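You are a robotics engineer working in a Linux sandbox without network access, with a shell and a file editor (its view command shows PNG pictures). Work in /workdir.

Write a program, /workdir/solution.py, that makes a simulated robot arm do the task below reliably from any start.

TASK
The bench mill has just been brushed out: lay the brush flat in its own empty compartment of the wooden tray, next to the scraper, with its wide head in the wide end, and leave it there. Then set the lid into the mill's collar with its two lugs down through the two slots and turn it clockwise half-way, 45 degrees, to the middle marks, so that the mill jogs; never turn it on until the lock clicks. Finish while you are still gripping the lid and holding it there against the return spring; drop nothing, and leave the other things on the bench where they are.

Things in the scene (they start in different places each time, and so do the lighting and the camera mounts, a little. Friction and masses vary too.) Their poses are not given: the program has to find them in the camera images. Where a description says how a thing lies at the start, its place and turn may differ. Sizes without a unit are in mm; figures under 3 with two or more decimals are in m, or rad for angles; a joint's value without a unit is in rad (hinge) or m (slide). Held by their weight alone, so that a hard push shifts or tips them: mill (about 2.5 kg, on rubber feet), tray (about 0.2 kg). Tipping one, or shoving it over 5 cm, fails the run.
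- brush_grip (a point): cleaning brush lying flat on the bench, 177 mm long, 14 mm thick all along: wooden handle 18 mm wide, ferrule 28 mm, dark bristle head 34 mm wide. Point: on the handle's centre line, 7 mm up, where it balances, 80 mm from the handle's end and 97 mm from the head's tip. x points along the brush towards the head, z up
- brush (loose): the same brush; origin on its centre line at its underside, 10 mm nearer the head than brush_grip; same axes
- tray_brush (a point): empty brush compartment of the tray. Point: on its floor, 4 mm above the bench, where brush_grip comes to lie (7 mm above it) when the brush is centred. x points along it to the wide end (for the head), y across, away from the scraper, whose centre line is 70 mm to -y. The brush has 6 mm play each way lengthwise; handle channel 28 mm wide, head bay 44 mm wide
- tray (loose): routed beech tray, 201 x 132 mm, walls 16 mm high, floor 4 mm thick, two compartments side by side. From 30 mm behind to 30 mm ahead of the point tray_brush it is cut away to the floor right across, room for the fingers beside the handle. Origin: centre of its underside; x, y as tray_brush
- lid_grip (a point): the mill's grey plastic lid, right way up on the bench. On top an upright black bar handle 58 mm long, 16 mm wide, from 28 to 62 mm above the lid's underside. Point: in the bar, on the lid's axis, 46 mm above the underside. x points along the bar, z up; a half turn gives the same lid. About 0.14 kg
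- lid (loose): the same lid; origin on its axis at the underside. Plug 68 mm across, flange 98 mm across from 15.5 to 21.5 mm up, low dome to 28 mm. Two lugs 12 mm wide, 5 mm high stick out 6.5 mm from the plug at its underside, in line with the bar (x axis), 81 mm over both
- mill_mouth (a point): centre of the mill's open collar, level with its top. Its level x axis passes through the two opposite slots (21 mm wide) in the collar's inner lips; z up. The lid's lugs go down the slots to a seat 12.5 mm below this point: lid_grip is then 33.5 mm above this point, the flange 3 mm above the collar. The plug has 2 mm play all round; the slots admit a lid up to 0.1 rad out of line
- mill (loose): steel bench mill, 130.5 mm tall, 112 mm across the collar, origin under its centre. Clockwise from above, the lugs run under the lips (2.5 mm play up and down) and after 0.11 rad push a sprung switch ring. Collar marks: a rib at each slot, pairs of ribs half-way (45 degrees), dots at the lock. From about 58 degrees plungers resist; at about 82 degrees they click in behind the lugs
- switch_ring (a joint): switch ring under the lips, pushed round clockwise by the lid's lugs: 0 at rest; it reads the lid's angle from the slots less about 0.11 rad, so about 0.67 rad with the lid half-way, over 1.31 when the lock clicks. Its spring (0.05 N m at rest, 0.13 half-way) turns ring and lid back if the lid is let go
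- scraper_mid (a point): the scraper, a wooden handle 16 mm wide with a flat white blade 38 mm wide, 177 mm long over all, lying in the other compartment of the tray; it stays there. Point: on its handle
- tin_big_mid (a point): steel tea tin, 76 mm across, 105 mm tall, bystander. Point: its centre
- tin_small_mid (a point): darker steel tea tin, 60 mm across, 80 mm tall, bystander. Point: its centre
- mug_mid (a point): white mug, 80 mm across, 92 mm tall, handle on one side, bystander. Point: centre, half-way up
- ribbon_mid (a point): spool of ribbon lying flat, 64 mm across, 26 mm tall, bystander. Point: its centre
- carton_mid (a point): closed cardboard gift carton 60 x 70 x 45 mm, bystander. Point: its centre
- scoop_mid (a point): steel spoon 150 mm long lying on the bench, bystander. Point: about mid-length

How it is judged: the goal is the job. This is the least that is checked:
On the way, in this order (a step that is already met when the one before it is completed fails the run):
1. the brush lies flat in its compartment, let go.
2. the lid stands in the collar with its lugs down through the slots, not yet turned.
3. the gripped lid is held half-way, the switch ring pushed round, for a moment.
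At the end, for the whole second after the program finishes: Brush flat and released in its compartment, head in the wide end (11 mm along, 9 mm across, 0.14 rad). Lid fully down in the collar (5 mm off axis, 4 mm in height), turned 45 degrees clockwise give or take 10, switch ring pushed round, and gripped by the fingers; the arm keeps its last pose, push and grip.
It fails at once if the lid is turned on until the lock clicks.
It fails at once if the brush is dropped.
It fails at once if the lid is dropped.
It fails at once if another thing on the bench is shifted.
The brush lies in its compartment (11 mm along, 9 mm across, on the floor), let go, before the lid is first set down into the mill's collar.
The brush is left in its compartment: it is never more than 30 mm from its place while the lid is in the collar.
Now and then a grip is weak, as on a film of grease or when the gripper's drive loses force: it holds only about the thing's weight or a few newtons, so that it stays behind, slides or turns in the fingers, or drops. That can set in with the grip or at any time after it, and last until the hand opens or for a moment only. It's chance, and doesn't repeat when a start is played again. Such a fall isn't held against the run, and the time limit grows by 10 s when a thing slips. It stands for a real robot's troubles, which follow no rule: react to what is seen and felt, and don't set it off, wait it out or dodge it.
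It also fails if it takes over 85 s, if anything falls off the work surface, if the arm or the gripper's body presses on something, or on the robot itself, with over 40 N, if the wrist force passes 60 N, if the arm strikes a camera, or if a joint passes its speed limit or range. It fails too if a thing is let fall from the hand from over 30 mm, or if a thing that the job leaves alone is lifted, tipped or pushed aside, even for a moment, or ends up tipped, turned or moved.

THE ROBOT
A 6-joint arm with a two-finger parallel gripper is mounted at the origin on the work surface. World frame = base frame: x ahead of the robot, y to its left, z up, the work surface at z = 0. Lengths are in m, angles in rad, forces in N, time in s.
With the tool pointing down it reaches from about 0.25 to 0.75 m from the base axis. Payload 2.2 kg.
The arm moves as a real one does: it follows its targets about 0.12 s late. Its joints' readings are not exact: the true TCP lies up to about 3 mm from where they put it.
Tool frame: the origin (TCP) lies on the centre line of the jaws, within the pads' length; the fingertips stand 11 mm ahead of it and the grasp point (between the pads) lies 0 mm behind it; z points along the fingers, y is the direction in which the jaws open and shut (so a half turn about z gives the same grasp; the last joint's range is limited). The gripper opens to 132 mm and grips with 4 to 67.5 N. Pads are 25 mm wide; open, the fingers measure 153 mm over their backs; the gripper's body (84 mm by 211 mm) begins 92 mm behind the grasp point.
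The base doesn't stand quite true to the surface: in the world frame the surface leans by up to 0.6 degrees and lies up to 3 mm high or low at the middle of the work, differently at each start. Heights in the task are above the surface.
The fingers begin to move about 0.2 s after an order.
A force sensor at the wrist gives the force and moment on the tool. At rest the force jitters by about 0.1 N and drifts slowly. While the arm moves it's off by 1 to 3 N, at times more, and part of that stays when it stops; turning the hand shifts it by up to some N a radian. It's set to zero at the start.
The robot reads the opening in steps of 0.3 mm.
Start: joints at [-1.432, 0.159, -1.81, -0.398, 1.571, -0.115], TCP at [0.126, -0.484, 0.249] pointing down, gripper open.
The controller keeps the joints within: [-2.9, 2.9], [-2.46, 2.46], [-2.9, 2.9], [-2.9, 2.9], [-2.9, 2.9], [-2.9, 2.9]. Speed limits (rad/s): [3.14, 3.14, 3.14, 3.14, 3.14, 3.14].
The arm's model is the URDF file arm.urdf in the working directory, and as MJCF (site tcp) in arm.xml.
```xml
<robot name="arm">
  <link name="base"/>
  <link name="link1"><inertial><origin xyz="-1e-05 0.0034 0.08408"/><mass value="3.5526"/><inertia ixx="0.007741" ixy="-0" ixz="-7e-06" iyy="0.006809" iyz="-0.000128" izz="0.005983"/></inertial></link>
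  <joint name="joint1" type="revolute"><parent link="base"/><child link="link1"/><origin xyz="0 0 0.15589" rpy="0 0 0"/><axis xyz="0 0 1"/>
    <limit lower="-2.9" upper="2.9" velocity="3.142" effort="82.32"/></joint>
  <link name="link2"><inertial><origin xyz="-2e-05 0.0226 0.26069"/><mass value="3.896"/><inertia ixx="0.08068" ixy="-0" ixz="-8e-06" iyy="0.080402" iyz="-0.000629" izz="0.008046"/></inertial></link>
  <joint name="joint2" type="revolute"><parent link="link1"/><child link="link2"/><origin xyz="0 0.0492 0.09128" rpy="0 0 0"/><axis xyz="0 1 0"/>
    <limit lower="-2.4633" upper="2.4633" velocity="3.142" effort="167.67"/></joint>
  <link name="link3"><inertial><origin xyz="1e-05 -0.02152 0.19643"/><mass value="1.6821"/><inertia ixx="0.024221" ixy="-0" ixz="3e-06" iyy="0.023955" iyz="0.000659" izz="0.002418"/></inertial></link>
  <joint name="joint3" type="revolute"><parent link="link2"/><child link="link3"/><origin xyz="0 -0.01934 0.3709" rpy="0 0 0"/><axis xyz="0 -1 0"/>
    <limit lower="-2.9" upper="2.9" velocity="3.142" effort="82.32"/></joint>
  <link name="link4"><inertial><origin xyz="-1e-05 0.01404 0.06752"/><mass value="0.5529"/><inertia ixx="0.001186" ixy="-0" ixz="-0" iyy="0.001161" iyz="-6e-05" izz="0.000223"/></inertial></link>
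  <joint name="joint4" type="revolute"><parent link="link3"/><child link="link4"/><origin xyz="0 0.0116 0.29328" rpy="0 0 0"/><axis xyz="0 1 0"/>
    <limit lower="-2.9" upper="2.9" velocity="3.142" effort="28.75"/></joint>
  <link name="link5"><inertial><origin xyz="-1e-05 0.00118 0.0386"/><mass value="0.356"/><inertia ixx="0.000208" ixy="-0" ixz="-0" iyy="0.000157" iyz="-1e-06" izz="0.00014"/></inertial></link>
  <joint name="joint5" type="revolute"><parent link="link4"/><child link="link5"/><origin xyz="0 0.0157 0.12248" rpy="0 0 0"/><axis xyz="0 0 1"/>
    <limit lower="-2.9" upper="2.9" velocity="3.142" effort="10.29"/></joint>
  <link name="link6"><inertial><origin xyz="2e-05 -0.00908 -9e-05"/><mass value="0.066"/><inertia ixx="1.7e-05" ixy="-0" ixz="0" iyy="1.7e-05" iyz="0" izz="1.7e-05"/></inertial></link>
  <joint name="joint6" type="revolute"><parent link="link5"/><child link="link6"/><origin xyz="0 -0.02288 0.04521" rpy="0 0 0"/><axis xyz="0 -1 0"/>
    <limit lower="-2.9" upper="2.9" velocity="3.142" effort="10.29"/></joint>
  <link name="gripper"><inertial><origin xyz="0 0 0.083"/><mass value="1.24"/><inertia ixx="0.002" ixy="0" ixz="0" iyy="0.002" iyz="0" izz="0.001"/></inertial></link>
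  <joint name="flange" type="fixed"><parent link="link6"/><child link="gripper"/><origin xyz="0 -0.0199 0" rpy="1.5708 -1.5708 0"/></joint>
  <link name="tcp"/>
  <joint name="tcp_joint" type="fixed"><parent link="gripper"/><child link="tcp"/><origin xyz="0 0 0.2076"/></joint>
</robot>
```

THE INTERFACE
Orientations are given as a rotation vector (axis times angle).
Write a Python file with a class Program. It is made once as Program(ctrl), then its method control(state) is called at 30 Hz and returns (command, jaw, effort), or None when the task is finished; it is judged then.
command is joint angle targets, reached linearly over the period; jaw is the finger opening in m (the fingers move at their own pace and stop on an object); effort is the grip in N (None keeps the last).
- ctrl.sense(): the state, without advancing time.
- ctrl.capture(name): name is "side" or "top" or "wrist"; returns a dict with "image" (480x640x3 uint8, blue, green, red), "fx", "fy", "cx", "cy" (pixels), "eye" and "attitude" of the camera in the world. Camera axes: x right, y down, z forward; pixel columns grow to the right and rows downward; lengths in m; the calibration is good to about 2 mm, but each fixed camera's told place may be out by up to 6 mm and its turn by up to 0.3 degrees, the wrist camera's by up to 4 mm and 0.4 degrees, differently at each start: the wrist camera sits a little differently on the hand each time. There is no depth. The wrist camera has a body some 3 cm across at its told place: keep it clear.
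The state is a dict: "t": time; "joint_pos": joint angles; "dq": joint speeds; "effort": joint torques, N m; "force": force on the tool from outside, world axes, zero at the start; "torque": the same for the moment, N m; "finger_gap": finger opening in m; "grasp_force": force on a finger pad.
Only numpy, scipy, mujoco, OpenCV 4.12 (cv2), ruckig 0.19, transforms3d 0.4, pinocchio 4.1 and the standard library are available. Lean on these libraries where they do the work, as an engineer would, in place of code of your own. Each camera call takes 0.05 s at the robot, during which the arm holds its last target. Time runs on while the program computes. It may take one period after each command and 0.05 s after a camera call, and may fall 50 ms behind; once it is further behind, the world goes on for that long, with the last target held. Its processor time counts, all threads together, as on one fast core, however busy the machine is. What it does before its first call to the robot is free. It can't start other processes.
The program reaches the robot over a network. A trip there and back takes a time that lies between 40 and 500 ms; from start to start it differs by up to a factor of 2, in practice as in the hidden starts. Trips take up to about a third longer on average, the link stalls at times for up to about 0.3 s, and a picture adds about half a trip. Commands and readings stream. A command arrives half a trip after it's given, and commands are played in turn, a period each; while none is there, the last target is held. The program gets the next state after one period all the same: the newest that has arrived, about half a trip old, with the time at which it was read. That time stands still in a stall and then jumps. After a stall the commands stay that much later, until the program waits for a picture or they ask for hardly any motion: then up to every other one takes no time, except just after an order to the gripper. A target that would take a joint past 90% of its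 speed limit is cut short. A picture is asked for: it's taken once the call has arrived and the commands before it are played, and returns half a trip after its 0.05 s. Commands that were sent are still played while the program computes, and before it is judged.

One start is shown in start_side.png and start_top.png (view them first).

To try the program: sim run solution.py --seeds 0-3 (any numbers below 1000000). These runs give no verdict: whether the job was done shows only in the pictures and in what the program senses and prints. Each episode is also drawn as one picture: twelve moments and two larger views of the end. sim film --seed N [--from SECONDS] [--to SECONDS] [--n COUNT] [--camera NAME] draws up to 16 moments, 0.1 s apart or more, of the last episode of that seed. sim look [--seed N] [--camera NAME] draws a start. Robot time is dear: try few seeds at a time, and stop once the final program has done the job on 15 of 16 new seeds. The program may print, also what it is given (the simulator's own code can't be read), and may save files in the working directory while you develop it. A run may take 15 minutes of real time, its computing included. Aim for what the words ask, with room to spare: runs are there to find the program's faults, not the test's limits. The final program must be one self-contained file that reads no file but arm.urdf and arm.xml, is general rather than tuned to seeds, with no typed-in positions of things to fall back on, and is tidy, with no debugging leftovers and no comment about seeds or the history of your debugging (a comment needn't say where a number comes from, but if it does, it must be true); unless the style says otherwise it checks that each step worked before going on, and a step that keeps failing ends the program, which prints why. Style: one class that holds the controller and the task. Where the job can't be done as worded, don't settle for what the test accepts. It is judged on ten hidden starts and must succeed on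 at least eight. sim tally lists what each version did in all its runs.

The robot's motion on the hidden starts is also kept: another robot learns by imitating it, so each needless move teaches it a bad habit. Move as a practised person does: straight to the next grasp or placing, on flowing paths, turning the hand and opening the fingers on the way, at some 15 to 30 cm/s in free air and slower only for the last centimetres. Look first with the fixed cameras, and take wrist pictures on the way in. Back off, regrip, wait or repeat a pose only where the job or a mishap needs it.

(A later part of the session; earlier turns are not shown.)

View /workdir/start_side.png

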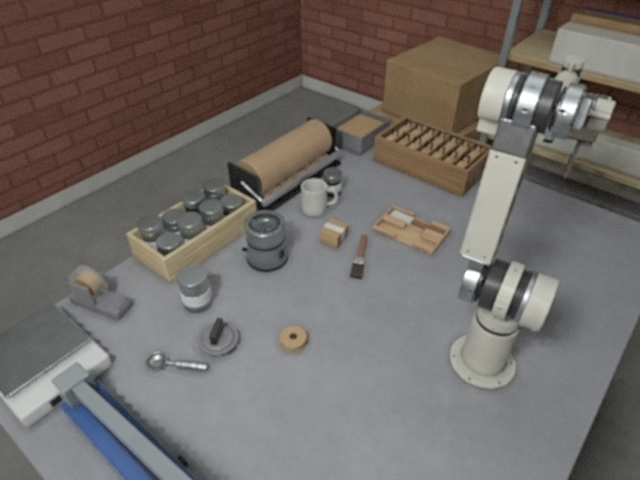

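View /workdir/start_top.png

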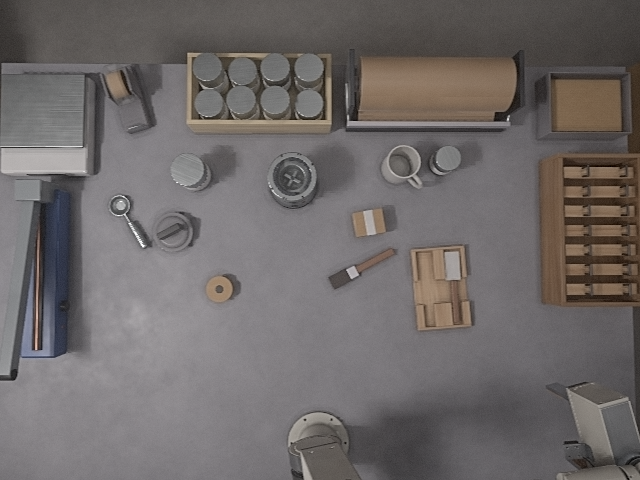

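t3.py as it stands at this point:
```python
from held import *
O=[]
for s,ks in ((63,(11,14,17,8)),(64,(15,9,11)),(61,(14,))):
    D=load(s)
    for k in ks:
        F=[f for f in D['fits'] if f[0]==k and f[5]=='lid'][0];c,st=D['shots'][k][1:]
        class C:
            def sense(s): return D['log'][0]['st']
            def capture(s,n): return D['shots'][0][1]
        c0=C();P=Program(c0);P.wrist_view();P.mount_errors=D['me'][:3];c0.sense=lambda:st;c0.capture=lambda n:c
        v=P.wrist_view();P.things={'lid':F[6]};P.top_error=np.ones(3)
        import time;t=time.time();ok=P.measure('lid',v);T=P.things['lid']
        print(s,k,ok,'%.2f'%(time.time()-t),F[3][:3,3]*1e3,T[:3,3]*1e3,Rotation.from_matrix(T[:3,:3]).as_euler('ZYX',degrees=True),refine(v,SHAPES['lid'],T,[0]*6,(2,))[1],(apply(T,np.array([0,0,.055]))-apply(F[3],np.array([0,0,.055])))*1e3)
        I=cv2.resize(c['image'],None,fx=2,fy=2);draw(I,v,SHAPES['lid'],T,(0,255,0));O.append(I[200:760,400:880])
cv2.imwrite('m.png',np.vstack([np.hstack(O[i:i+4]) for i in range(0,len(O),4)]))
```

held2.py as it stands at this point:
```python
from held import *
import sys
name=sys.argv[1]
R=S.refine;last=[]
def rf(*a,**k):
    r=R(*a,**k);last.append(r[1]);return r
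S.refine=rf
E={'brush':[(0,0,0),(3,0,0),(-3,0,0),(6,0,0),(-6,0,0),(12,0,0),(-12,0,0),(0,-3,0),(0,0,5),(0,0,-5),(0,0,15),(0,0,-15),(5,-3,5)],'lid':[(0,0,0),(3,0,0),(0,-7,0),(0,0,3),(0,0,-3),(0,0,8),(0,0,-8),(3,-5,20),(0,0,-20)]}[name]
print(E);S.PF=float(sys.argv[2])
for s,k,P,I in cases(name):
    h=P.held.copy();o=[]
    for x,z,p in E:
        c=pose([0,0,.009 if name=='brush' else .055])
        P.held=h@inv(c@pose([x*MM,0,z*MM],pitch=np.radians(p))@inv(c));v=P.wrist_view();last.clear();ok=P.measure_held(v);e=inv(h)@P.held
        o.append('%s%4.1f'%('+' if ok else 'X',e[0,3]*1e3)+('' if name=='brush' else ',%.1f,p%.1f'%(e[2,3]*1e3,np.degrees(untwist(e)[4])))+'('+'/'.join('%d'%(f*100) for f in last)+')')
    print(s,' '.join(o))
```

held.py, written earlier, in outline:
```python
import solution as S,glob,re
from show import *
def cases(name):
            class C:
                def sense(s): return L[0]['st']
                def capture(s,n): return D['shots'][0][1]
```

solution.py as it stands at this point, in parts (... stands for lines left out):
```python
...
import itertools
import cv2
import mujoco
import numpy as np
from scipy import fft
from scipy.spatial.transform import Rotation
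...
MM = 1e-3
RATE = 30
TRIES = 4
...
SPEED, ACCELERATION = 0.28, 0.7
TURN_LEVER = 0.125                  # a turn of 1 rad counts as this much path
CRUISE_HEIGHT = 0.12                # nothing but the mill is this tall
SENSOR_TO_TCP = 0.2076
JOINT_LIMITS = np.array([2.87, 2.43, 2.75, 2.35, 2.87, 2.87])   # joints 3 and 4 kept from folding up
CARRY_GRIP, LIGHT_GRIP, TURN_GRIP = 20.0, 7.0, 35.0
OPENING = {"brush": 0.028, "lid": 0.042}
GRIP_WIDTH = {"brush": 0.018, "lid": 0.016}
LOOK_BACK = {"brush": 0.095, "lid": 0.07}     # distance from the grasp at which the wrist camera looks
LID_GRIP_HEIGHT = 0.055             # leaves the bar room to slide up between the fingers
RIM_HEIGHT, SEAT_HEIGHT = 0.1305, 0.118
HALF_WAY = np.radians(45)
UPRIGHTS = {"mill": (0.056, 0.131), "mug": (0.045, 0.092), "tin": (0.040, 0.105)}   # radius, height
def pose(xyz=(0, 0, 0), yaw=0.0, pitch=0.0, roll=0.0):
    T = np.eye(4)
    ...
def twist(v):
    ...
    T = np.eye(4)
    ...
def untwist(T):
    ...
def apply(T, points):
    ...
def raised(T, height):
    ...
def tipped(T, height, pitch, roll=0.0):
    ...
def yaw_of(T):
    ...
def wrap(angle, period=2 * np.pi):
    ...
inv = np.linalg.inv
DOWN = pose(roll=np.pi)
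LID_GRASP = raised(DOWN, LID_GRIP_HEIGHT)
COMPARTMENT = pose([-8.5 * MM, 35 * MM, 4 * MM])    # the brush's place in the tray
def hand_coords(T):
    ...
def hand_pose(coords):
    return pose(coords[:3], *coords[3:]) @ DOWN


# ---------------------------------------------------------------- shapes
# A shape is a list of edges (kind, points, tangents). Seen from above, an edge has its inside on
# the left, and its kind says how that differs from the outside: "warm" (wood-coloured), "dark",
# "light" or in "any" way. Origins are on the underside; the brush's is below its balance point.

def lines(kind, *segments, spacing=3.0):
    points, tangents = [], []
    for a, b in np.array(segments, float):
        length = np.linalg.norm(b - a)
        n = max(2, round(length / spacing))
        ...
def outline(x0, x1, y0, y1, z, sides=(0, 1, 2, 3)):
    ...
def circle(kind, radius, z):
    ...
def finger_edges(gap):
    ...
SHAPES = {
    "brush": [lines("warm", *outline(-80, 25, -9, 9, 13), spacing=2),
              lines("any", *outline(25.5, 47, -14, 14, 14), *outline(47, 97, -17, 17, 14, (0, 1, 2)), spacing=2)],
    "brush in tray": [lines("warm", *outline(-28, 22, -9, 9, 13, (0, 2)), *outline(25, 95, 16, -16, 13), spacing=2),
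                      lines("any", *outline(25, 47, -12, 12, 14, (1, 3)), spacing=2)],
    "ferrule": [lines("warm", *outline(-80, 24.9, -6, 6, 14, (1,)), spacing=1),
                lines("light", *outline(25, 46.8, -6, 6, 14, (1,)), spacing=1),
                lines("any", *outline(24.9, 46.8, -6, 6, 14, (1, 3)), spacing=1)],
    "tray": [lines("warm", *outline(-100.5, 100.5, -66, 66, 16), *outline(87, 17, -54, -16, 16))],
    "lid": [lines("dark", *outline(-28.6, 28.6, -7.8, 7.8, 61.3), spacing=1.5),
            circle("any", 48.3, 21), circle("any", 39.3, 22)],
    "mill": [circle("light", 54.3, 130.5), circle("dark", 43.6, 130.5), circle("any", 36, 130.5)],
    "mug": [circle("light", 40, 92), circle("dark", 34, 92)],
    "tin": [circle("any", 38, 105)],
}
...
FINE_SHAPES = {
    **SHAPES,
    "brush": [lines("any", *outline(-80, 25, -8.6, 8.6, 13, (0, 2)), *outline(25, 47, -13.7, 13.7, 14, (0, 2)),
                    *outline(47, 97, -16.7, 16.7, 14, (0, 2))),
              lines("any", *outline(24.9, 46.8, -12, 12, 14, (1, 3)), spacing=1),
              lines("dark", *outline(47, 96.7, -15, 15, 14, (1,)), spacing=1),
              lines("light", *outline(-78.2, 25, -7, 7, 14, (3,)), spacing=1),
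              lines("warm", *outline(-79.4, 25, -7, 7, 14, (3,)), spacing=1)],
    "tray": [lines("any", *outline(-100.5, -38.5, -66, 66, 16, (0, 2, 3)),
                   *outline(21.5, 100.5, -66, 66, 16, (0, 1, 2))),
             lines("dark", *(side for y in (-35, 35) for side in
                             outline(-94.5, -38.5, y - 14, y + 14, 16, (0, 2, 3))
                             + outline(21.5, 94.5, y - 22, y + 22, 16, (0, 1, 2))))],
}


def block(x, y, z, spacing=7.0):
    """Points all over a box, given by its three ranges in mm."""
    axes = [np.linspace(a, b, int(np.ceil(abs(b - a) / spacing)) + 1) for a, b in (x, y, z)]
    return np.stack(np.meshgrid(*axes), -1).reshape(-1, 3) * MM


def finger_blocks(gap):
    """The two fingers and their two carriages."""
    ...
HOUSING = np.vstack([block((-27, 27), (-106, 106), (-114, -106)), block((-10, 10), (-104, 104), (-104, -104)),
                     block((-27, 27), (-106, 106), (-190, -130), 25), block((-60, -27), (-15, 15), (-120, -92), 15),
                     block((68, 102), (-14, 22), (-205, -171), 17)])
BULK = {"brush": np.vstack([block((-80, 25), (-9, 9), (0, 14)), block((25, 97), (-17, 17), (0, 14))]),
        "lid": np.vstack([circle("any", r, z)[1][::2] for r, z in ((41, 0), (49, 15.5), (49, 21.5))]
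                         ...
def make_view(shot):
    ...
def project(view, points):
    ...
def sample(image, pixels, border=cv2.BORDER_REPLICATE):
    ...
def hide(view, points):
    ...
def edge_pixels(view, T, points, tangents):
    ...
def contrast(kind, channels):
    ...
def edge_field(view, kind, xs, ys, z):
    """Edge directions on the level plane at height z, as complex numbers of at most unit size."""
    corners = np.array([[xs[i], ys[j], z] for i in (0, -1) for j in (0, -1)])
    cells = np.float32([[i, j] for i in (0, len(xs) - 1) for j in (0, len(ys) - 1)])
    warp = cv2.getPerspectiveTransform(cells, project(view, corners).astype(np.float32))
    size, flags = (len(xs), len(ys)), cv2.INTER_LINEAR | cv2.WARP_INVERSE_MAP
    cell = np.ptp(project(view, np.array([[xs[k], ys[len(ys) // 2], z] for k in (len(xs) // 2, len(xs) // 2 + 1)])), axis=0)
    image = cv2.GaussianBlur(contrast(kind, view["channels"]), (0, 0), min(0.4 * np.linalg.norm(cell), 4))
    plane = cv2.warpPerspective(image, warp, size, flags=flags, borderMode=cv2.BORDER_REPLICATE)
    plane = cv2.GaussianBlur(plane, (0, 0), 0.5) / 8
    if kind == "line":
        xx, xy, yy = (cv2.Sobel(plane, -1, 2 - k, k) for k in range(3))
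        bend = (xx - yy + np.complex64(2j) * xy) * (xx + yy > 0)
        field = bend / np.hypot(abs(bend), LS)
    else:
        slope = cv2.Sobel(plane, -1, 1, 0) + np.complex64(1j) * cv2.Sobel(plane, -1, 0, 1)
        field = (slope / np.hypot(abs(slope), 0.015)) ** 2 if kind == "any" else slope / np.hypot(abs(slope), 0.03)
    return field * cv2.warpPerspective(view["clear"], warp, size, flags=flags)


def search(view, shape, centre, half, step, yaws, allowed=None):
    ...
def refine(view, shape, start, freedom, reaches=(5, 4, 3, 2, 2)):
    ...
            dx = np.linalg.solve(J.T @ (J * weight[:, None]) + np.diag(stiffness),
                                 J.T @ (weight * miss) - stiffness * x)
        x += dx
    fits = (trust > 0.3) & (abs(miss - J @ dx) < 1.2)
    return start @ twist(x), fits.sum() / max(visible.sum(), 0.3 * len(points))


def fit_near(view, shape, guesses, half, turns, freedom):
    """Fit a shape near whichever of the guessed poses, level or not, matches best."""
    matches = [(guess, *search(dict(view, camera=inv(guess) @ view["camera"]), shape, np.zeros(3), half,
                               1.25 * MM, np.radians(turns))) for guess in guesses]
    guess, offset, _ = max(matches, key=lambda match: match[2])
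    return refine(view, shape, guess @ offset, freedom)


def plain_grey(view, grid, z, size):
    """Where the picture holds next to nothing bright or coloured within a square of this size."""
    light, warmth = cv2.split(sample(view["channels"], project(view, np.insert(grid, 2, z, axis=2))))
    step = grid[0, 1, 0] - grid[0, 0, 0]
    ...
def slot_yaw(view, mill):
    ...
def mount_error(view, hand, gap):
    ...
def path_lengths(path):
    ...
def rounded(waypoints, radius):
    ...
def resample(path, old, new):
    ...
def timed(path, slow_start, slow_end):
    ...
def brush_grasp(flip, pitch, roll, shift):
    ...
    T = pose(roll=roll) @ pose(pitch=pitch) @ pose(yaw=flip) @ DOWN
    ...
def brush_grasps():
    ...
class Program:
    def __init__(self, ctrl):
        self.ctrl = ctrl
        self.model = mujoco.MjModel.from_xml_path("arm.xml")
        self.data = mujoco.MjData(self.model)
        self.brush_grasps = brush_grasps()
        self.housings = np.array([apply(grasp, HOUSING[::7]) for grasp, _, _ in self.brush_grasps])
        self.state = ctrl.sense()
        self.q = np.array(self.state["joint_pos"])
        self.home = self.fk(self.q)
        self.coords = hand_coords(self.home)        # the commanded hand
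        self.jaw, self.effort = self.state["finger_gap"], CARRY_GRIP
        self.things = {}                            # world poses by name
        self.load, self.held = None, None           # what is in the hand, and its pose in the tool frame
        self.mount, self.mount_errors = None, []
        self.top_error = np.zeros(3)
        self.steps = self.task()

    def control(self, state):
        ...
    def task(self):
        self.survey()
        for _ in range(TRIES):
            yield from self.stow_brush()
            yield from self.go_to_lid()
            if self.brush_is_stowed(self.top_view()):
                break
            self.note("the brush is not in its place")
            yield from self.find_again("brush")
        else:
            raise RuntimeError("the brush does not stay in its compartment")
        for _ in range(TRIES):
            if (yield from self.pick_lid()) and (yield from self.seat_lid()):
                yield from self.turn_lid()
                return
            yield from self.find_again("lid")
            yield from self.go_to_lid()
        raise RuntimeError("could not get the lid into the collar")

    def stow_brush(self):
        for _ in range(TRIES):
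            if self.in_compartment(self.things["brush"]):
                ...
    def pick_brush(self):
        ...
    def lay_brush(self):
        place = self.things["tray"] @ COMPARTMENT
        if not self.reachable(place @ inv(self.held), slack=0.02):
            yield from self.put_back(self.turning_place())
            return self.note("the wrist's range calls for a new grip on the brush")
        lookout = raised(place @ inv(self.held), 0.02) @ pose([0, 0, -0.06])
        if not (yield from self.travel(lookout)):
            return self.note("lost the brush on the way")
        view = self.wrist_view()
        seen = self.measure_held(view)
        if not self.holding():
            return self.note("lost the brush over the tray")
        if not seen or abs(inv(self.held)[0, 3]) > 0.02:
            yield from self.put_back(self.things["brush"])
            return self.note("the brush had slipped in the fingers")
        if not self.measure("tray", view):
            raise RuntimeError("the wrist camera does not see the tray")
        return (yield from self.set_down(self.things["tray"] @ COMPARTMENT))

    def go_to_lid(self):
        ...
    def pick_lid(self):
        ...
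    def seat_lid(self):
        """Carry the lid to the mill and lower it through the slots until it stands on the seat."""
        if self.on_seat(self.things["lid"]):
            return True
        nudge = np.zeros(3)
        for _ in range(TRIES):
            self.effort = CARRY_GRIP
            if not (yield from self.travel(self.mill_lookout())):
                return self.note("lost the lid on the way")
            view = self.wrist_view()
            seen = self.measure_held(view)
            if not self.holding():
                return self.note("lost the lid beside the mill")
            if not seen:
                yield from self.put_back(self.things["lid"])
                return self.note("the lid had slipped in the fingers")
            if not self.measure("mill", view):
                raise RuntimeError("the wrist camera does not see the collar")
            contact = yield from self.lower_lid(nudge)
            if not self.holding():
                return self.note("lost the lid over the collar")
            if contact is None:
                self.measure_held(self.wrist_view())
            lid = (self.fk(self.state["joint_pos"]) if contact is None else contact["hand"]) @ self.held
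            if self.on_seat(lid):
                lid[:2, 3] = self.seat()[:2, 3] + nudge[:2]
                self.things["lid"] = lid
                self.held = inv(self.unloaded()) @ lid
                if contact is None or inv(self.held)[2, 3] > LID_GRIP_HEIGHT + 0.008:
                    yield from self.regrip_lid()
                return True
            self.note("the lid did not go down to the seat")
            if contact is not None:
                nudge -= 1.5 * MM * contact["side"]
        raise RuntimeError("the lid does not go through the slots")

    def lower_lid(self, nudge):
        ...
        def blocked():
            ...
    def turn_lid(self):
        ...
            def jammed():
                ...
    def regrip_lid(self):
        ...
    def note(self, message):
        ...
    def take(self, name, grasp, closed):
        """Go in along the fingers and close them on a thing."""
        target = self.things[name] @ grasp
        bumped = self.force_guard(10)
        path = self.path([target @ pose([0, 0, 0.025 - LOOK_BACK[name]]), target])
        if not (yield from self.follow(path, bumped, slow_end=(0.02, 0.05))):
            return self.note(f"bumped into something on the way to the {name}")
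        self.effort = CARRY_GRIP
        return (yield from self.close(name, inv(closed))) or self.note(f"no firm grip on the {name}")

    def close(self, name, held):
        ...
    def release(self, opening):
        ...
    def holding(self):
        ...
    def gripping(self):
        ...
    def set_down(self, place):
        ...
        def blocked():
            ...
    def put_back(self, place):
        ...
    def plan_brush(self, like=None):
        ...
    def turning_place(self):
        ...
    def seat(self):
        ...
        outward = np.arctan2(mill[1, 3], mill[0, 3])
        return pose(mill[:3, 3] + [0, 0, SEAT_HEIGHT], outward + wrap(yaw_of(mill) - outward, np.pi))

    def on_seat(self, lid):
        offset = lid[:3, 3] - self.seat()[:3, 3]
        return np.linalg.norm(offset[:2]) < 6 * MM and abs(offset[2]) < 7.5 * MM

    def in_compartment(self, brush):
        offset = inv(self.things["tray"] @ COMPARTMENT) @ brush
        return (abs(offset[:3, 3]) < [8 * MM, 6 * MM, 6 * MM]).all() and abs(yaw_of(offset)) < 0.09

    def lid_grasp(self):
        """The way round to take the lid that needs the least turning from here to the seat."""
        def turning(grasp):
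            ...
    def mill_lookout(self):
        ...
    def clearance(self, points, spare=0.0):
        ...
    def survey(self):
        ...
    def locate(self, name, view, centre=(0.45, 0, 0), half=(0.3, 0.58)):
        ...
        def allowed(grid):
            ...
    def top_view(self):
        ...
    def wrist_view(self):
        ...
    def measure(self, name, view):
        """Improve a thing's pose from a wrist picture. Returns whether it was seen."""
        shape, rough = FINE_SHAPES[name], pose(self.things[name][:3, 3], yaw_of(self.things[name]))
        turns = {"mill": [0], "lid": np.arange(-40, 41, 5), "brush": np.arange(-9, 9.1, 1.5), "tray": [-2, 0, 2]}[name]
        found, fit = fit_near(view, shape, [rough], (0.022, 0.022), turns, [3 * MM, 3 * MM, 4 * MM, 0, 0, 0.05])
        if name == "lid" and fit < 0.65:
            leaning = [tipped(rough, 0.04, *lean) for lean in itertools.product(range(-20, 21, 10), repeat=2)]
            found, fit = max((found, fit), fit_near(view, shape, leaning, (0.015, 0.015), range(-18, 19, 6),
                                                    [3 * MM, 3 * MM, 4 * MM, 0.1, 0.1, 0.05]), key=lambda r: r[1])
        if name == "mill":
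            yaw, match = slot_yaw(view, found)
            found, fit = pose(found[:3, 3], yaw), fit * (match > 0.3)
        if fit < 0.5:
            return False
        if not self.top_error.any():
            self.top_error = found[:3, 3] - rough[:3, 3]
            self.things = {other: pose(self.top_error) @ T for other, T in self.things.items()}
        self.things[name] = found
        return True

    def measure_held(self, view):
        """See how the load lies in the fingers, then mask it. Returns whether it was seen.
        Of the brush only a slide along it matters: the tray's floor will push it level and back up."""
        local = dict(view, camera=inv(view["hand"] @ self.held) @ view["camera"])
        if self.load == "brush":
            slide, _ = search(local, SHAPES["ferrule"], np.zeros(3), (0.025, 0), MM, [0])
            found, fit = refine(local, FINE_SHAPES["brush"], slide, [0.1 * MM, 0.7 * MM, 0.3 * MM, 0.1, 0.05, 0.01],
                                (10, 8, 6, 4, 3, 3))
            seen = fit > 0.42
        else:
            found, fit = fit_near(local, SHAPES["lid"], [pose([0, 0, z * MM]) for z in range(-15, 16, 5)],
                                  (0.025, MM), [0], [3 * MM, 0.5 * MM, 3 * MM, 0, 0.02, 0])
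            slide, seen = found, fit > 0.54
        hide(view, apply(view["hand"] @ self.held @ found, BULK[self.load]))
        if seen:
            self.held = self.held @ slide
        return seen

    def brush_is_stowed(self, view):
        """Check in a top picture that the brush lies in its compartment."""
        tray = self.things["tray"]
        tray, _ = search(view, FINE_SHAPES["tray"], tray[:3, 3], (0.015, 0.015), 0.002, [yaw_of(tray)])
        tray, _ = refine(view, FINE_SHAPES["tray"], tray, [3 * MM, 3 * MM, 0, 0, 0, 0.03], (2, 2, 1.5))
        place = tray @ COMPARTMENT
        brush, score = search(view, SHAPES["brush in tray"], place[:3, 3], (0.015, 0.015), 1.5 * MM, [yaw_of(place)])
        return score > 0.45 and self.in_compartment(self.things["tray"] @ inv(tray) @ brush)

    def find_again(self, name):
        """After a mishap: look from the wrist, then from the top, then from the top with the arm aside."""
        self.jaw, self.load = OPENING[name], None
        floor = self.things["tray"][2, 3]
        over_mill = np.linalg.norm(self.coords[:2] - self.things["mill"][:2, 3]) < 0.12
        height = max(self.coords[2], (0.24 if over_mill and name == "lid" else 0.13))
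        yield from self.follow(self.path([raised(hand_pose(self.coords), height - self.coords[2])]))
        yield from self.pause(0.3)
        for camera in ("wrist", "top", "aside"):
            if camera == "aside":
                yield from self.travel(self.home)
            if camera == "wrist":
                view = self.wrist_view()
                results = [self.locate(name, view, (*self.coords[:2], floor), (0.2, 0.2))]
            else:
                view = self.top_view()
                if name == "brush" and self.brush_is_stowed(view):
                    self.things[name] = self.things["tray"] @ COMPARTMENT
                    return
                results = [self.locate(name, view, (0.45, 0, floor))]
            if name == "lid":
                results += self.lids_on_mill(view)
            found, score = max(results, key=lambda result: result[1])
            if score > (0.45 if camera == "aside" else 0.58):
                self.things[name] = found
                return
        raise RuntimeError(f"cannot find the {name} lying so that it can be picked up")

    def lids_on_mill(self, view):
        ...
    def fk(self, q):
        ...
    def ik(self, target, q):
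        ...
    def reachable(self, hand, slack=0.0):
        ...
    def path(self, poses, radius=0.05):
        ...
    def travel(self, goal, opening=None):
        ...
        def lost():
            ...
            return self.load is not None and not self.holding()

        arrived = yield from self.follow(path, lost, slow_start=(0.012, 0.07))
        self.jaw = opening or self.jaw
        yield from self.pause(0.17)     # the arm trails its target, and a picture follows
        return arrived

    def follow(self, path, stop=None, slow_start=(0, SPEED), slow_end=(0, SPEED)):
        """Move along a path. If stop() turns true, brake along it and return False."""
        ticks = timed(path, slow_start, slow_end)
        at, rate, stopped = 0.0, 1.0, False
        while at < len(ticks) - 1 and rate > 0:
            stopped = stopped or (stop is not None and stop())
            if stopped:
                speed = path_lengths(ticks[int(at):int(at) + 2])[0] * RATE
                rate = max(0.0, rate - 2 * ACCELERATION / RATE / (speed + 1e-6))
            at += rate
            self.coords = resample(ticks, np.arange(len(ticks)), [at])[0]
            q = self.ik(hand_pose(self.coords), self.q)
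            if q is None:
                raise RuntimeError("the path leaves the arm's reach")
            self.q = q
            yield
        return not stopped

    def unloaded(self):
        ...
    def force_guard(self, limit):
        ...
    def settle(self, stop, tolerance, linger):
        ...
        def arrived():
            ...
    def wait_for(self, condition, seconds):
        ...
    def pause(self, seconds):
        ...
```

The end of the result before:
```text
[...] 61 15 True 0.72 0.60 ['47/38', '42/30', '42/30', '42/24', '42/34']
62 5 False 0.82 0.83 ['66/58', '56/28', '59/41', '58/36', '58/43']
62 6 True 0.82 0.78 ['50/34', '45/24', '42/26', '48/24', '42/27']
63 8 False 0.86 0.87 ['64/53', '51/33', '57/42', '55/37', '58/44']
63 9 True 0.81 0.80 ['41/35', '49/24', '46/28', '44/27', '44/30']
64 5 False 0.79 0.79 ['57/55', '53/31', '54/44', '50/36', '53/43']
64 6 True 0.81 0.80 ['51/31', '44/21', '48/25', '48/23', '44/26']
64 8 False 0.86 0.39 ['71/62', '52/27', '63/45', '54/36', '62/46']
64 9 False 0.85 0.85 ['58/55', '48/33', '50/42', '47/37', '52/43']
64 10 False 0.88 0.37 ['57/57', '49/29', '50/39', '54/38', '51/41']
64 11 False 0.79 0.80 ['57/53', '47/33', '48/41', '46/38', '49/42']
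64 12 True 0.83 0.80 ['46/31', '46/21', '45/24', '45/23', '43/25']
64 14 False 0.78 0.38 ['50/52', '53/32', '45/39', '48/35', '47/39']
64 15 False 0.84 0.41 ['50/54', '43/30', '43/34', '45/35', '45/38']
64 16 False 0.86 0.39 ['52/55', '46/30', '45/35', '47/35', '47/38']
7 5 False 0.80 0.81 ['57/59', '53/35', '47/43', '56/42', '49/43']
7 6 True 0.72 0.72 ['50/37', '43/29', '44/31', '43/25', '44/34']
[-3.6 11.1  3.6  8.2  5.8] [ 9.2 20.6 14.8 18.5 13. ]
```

```bash
cd /workdir && python3 - <<'P'
s=open('solution.py').read()
def rep(a,b):
    global s
    assert s.count(a)==1,a
    s=s.replace(a,b)
rep("LS=0.015\n","");rep("abs(bend), LS)","abs(bend), 0.01)")
rep('''# "light" or in "any" way. Origins are on the underside; the brush's is below its balance point.''','''# "light" or in "any" way; a "line" is thin and dark. Origins are on the underside; the brush's is
# below its balance point.''')
rep('''

def block(x, y, z''','''# Close up, the lid's soft shadows are as strong as its edges; its thin lines tell it from them.
CLOSE_SHAPES = {
    **FINE_SHAPES,
    "lid": [lines("line", *outline(-28.3, 28.3, -7.6, 7.6, 61.3), spacing=1.5),
            circle("line", 39.3, 22), circle("any", 48.3, 21)],
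}


def block(x, y, z''')
rep('''def fit_near(view, shape, guesses, half, turns, freedom):
    """Fit a shape near whichever of the guessed poses, level or not, matches best."""
    matches = [(guess, *search(dict(view, camera=inv(guess) @ view["camera"]), shape, np.zeros(3), half,
                               1.25 * MM, np.radians(turns))) for guess in guesses]
    guess, offset, _ = max(matches, key=lambda match: match[2])
    return refine(view, shape, guess @ offset, freedom)
''','''def fit_near(view, name, guesses, half, turns, freedom):
    """Fit a thing in a wrist picture near whichever of the guessed poses, level or not, matches best."""
    matches = [(guess, *search(dict(view, camera=inv(guess) @ view["camera"]), CLOSE_SHAPES[name], np.zeros(3),
                               half, 1.25 * MM, np.radians(turns))) for guess in guesses]
    guess, offset, _ = max(matches, key=lambda match: match[2])
    return refine(view, FINE_SHAPES[name], guess @ offset, freedom)
''')
rep('fit_near(view, shape, [rough]','fit_near(view, name, [rough]')
rep('fit_near(view, shape, leaning','fit_near(view, name, leaning')
rep('fit_near(local, SHAPES["lid"],','fit_near(local, "lid",')
rep('shape, rough = FINE_SHAPES[name], pose(','rough = pose(')
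rep('''        if name == "lid" and fit < 0.65:''','''        if name == "lid" and fit < 0.62:''')
# lift straight out of the collar; regrip after repeated jams
rep('''        for _ in range(TRIES):
            self.effort = CARRY_GRIP
            if not (yield from self.travel(self.mill_lookout())):
                return self.note("lost the lid on the way")
            view = self.wrist_view()
            seen = self.measure_held(view)
            if not self.holding():
                return self.note("lost the lid beside the mill")
            if not seen:
                yield from self.put_back(self.things["lid"])
                return self.note("the lid had slipped in the fingers")
''','''        for jams in itertools.count():
            self.effort = CARRY_GRIP
            if self.over_mill():
                yield from self.rise_to(self.seat()[2, 3] + 0.105)
            if not (yield from self.travel(self.mill_lookout())):
                return self.note("lost the lid on the way")
            view = self.wrist_view()
            seen = self.measure_held(view)
            if not self.holding():
                return self.note("lost the lid beside the mill")
            if not seen or jams == 3:
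                yield from self.put_back(self.found_at["lid"])
                return self.note("the lid is askew in the fingers")
''')
rep('''                nudge -= 1.5 * MM * contact["side"]
        raise RuntimeError("the lid does not go through the slots")
''','''                nudge -= 2 * MM * contact["side"]
''')
rep('self.put_back(self.things["brush"])','self.put_back(self.found_at["brush"])')
rep('''        target = self.things[name] @ grasp
''','''        self.found_at.setdefault(name, self.things[name])
        target = self.things[name] @ grasp
''')
rep('''        self.load, self.held = None, None  ''','''        self.found_at = {}                          # where the brush and the lid lay at first
        self.load, self.held = None, None  ''')
rep('''        over_mill = np.linalg.norm(self.coords[:2] - self.things["mill"][:2, 3]) < 0.12
        height = max(self.coords[2], (0.24 if over_mill and name == "lid" else 0.13))
        yield from self.follow(self.path([raised(hand_pose(self.coords), height - self.coords[2])]))
''','''        yield from self.rise_to(0.24 if name == "lid" and self.over_mill(0.12) else 0.13)
''')
rep('''            if camera == "wrist":
                view = self.wrist_view()
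                results = [self.locate(name, view, (*self.coords[:2], floor), (0.2, 0.2))]
            else:
                view = self.top_view()
                if name == "brush" and self.brush_is_stowed(view):
                    self.things[name] = self.things["tray"] @ COMPARTMENT
                    return
                results = [self.locate(name, view, (0.45, 0, floor))]
''','''            view = self.wrist_view() if camera == "wrist" else self.top_view()
            if name == "brush" and self.brush_is_stowed(view):
                self.things[name] = self.things["tray"] @ COMPARTMENT
                return
            results = [self.locate(name, view, (*self.coords[:2], floor), (0.25, 0.25)) if camera == "wrist"
                       else self.locate(name, view, (0.45, 0, floor))]
''')
rep('"""Check in a top picture that','"""Check in a picture that')
rep('''    def follow(self, path''','''    def rise_to(self, height):
        if height > self.coords[2] + MM:
            yield from self.follow(self.path([raised(hand_pose(self.coords), height - self.coords[2])]))

    def follow(self, path''')
rep('''    def in_compartment(''','''    def over_mill(self, within=0.05):
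        return np.linalg.norm(self.coords[:2] - self.things["mill"][:2, 3]) < within

    def in_compartment(''')
open('solution.py','w').write(s)
t=open('devtail.txt').read().replace("*FINE_SHAPES.items()] if","*FINE_SHAPES.items(), *CLOSE_SHAPES.items()] if");open('devtail.txt','w').write(t)
P
python3 t3.py; python3 held2.py lid 0 | cut -c1-170
cat > t6.py <<'P'
from held import *
for name in('brush','tray','mill'):
  o=[]
  for f in sorted(glob.glob('d/s*.pkl')):
    s=f[3:-4];D=load(s)
    for F in D['fits']:
        k=F[0];n,c,st=D['shots'][k]
        if F[5]!=name or n!='wrist' or abs(F[3][0,3])<.06 or F[4]<.6: continue
        class C:
            def sense(s): return D['log'][0]['st']
            def capture(s,n): return D['shots'][0][1]
        c0=C();P=Program(c0);P.wrist_view();P.mount_errors=D['me'][:3];c0.sense=lambda:st;c0.capture=lambda n:c
        v=P.wrist_view();v['camera']=F[1];T=F[3];d=lambda g:np.linalg.norm(g-T[:2,3],axis=2);ys=yaw_of(T)+np.radians({'brush':[-3.7,-2.2,-.7,.8,2.3,3.8],'tray':[-1,1],'mill':[0]}[name])
        a,b=(search(v,FINE_SHAPES[name],T[:3,3]+[.0006,.0005,.002],(.022,.022),1.25*MM,ys,al)[1] for al in(lambda g:d(g)<.003,lambda g:d(g)>.004));o.append('%s:%d/%d'%(s,a*100,b*100))
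  print(name,' '.join(o))
P
python3 t6.py
```

View /workdir/m.png

```text
63 11 True 0.56 [538.3 112.3 131.9] [531.5 121.4 132.6] [167.9 -10.2  11. ] 0.6 [ 4.7 17.4 -1.2]
63 14 True 0.59 [536.5 108.2 134.1] [536.7 108.  128.8] [166.2   2.4   4.4] 0.6911196911196911 [-1.   4.4 -5.5]
63 17 True 0.57 [519.2 101.3 134. ] [508.6 104.9 134.3] [164.8 -16.3   4.3] 0.8865546218487395 [ 5.3  3.5 -2.1]
63 8 True 0.06 [391.8 240.2   4.3] [391.8 240.2   4.3] [167.6  -0.    0. ] 0.8622047244094488 [0. 0. 0.]
64 15 True 0.06 [427.5 266.6  -3.9] [419.3 267.7  -5.9] [125.9   0.    0. ] 0.8223938223938224 [-8.2  1.1 -2. ]
64 9 True 0.04 [420.7 271.9  -6.1] [419.7 273.1  -2.6] [125.9  -0.    0. ] 0.7735849056603774 [-1.   1.2  3.6]
64 11 True 0.05 [417.1 269.5  -6.4] [417.1 269.5  -6.4] [126.   0.   0.] 0.7916666666666666 [0. 0. 0.]
61 14 True 0.04 [517.6 291.4  -2.8] [517.7 291.4  -3.1] [135.5   0.    0. ] 0.8431372549019608 [ 0.1  0.  -0.2]
[(0, 0, 0), (3, 0, 0), (0, -7, 0), (0, 0, 3), (0, 0, -3), (0, 0, 8), (0, 0, -8), (3, -5, 20), (0, 0, -20)]
16 + 0.4,1.4,p0.2(86) + 0.5,1.4,p0.2(83) + 0.5,1.3,p0.2(83) + 1.2,0.5,p-1.5(78) +-0.1,2.2,p1.7(78) + 4.1,-1.1,p-7.7(60) +-2.7,1.4,p7.6(57) X14.3,7.0,p-20.0(53) +-7.6,-0.9
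19 + 1.9,3.7,p-0.6(76) + 0.3,1.4,p0.1(73) + 1.9,3.7,p-0.6(74) + 3.2,0.5,p-4.0(65) + 0.9,2.7,p1.2(78) + 5.1,-0.4,p-7.9(64) +-2.4,-1.1,p7.8(62) X14.3,7.0,p-20.0(52) +-6.5,2
2 +-1.0,-0.4,p0.8(88) +-1.0,-0.7,p0.8(86) +-1.0,-0.6,p0.7(84) + 0.9,-1.8,p-3.2(78) +-1.1,-0.5,p0.9(85) + 2.2,-13.6,p-8.7(59) +-3.8,-2.8,p8.0(79) + 9.3,-14.1,p-19.6(59) +-
39 +-1.2,-1.6,p0.8(67) + 0.0,-0.9,p-0.0(68) + 0.1,-0.6,p-0.1(72) + 0.2,-11.0,p-2.7(55) +-0.7,0.0,p1.8(74) + 2.6,-13.1,p-9.1(57) +-3.7,-2.4,p9.1(68) + 9.3,-9.9,p-19.4(54) 
41 +-0.2,-1.4,p0.3(68) +-0.2,-1.4,p0.3(66) +-0.1,-1.3,p0.3(67) + 0.9,0.8,p-2.1(70) +-0.5,-1.6,p0.6(74) + 3.4,-5.0,p-8.3(62) +-2.6,-2.5,p7.5(63) + 9.0,-10.6,p-19.4(54) X-1
60 + 0.6,-0.8,p-0.5(79) +-0.5,-1.7,p0.2(78) +-0.4,-1.6,p0.1(79) + 0.9,-1.3,p-1.3(77) +-0.4,-0.2,p1.3(74) + 2.6,-11.7,p-7.7(58) +-3.4,-2.8,p8.8(70) X14.3,7.0,p-20.0(52) +-
61 +-0.3,0.3,p0.9(73) +-0.2,0.4,p0.9(72) +-0.1,0.5,p0.8(70) + 0.8,1.3,p-1.9(75) +-0.4,0.3,p1.1(74) + 3.6,-3.5,p-8.1(56) +-2.3,0.1,p9.0(60) X14.3,7.0,p-20.0(44) +-9.6,-5.9
62 + 1.5,0.9,p-0.5(81) + 1.5,0.9,p-0.5(81) + 1.5,0.9,p-0.5(81) + 1.9,1.3,p-1.3(80) + 0.7,0.5,p1.3(83) + 4.2,1.0,p-7.3(64) +-2.4,-2.6,p7.2(66) X14.3,7.0,p-20.0(46) +-6.3,-
63 +-0.7,-2.1,p0.3(78) +-0.7,-2.0,p0.3(78) +-0.7,-2.0,p0.3(78) + 0.2,-3.2,p-2.0(62) +-1.2,-1.9,p0.8(82) + 2.9,-5.7,p-8.3(60) +-3.6,-3.7,p8.8(65) X14.3,7.0,p-20.0(49) X-18
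63 X 0.0,0.0,p0.0(38) X-3.0,0.0,p0.0(35) X 0.0,7.0,p0.0(48) X 2.9,0.1,p-3.0(41) X-2.9,0.1,p3.0(42) X 7.7,0.5,p-8.0(41) X-7.7,0.5,p8.0(37) X14.3,7.0,p-20.0(38) X-18.8,3.3,
63 X 0.0,0.0,p0.0(26) X-3.0,0.0,p0.0(28) X 0.0,7.0,p0.0(27) X 2.9,0.1,p-3.0(31) X-2.9,0.1,p3.0(24) X 7.7,0.5,p-8.0(29) X-7.7,0.5,p8.0(29) X14.3,7.0,p-20.0(29) X-18.8,3.3,
64 + 0.4,2.1,p0.6(81) + 0.4,2.2,p0.6(82) + 0.3,1.9,p0.6(84) + 1.8,1.1,p-2.7(74) +-0.5,2.0,p2.4(85) + 3.7,-2.2,p-7.2(64) +-2.2,3.5,p7.1(66) X14.3,7.0,p-20.0(49) X-18.8,3.3
64 X 0.0,0.0,p0.0(38) X-3.0,0.0,p0.0(37) X 0.0,7.0,p0.0(34) X 2.9,0.1,p-3.0(38) X-2.9,0.1,p3.0(36) X 7.7,0.5,p-8.0(38) X-7.7,0.5,p8.0(32) X14.3,7.0,p-20.0(34) X-18.8,3.3,
64 + 2.3,5.1,p-0.3(79) + 2.3,5.1,p-0.3(82) + 2.3,4.2,p-0.5(81) + 3.0,5.5,p-1.7(74) + 1.4,4.9,p1.7(83) + 5.5,4.8,p-6.9(57) +-1.0,6.1,p8.0(61) X14.3,7.0,p-20.0(47) +-4.3,4.
64 X 0.0,0.0,p0.0(43) X-3.0,0.0,p0.0(46) X 0.0,7.0,p0.0(44) X 2.9,0.1,p-3.0(51) X-2.9,0.1,p3.0(42) + 6.2,1.5,p-8.3(66) X-7.7,0.5,p8.0(43) +12.1,3.2,p-18.6(68) X-18.8,3.3,
7 + 0.0,2.3,p0.7(77) +-0.3,1.9,p1.4(73) +-0.1,2.1,p0.7(75) + 0.3,2.6,p-1.4(78) +-0.5,2.0,p1.9(74) + 3.2,-2.0,p-7.1(60) +-3.3,0.9,p9.4(69) X14.3,7.0,p-20.0(46) X-18.8,3.3,
brush 1:75/62 1:41/37 1:56/46 1:60/52 16:78/73 19:44/38 19:49/37 2:89/70 39:79/67 4:90/69 4:31/48 41:86/66 60:76/64 60:87/69 61:88/70 61:93/72 62:92/75 63:83/68 63:73/78 64:84/69 7:77/65
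tray 16:46/39 19:59/51 2:59/44 39:62/52 4:48/43 41:49/46 60:47/37 61:48/46 62:45/42 64:49/45 7:49/45
mill 16:77/39 19:82/39 2:71/46 39:83/50 4:73/44 41:79/39 60:81/38 61:76/41 62:74/37 63:74/39 64:66/37 64:57/40 7:72/43
```

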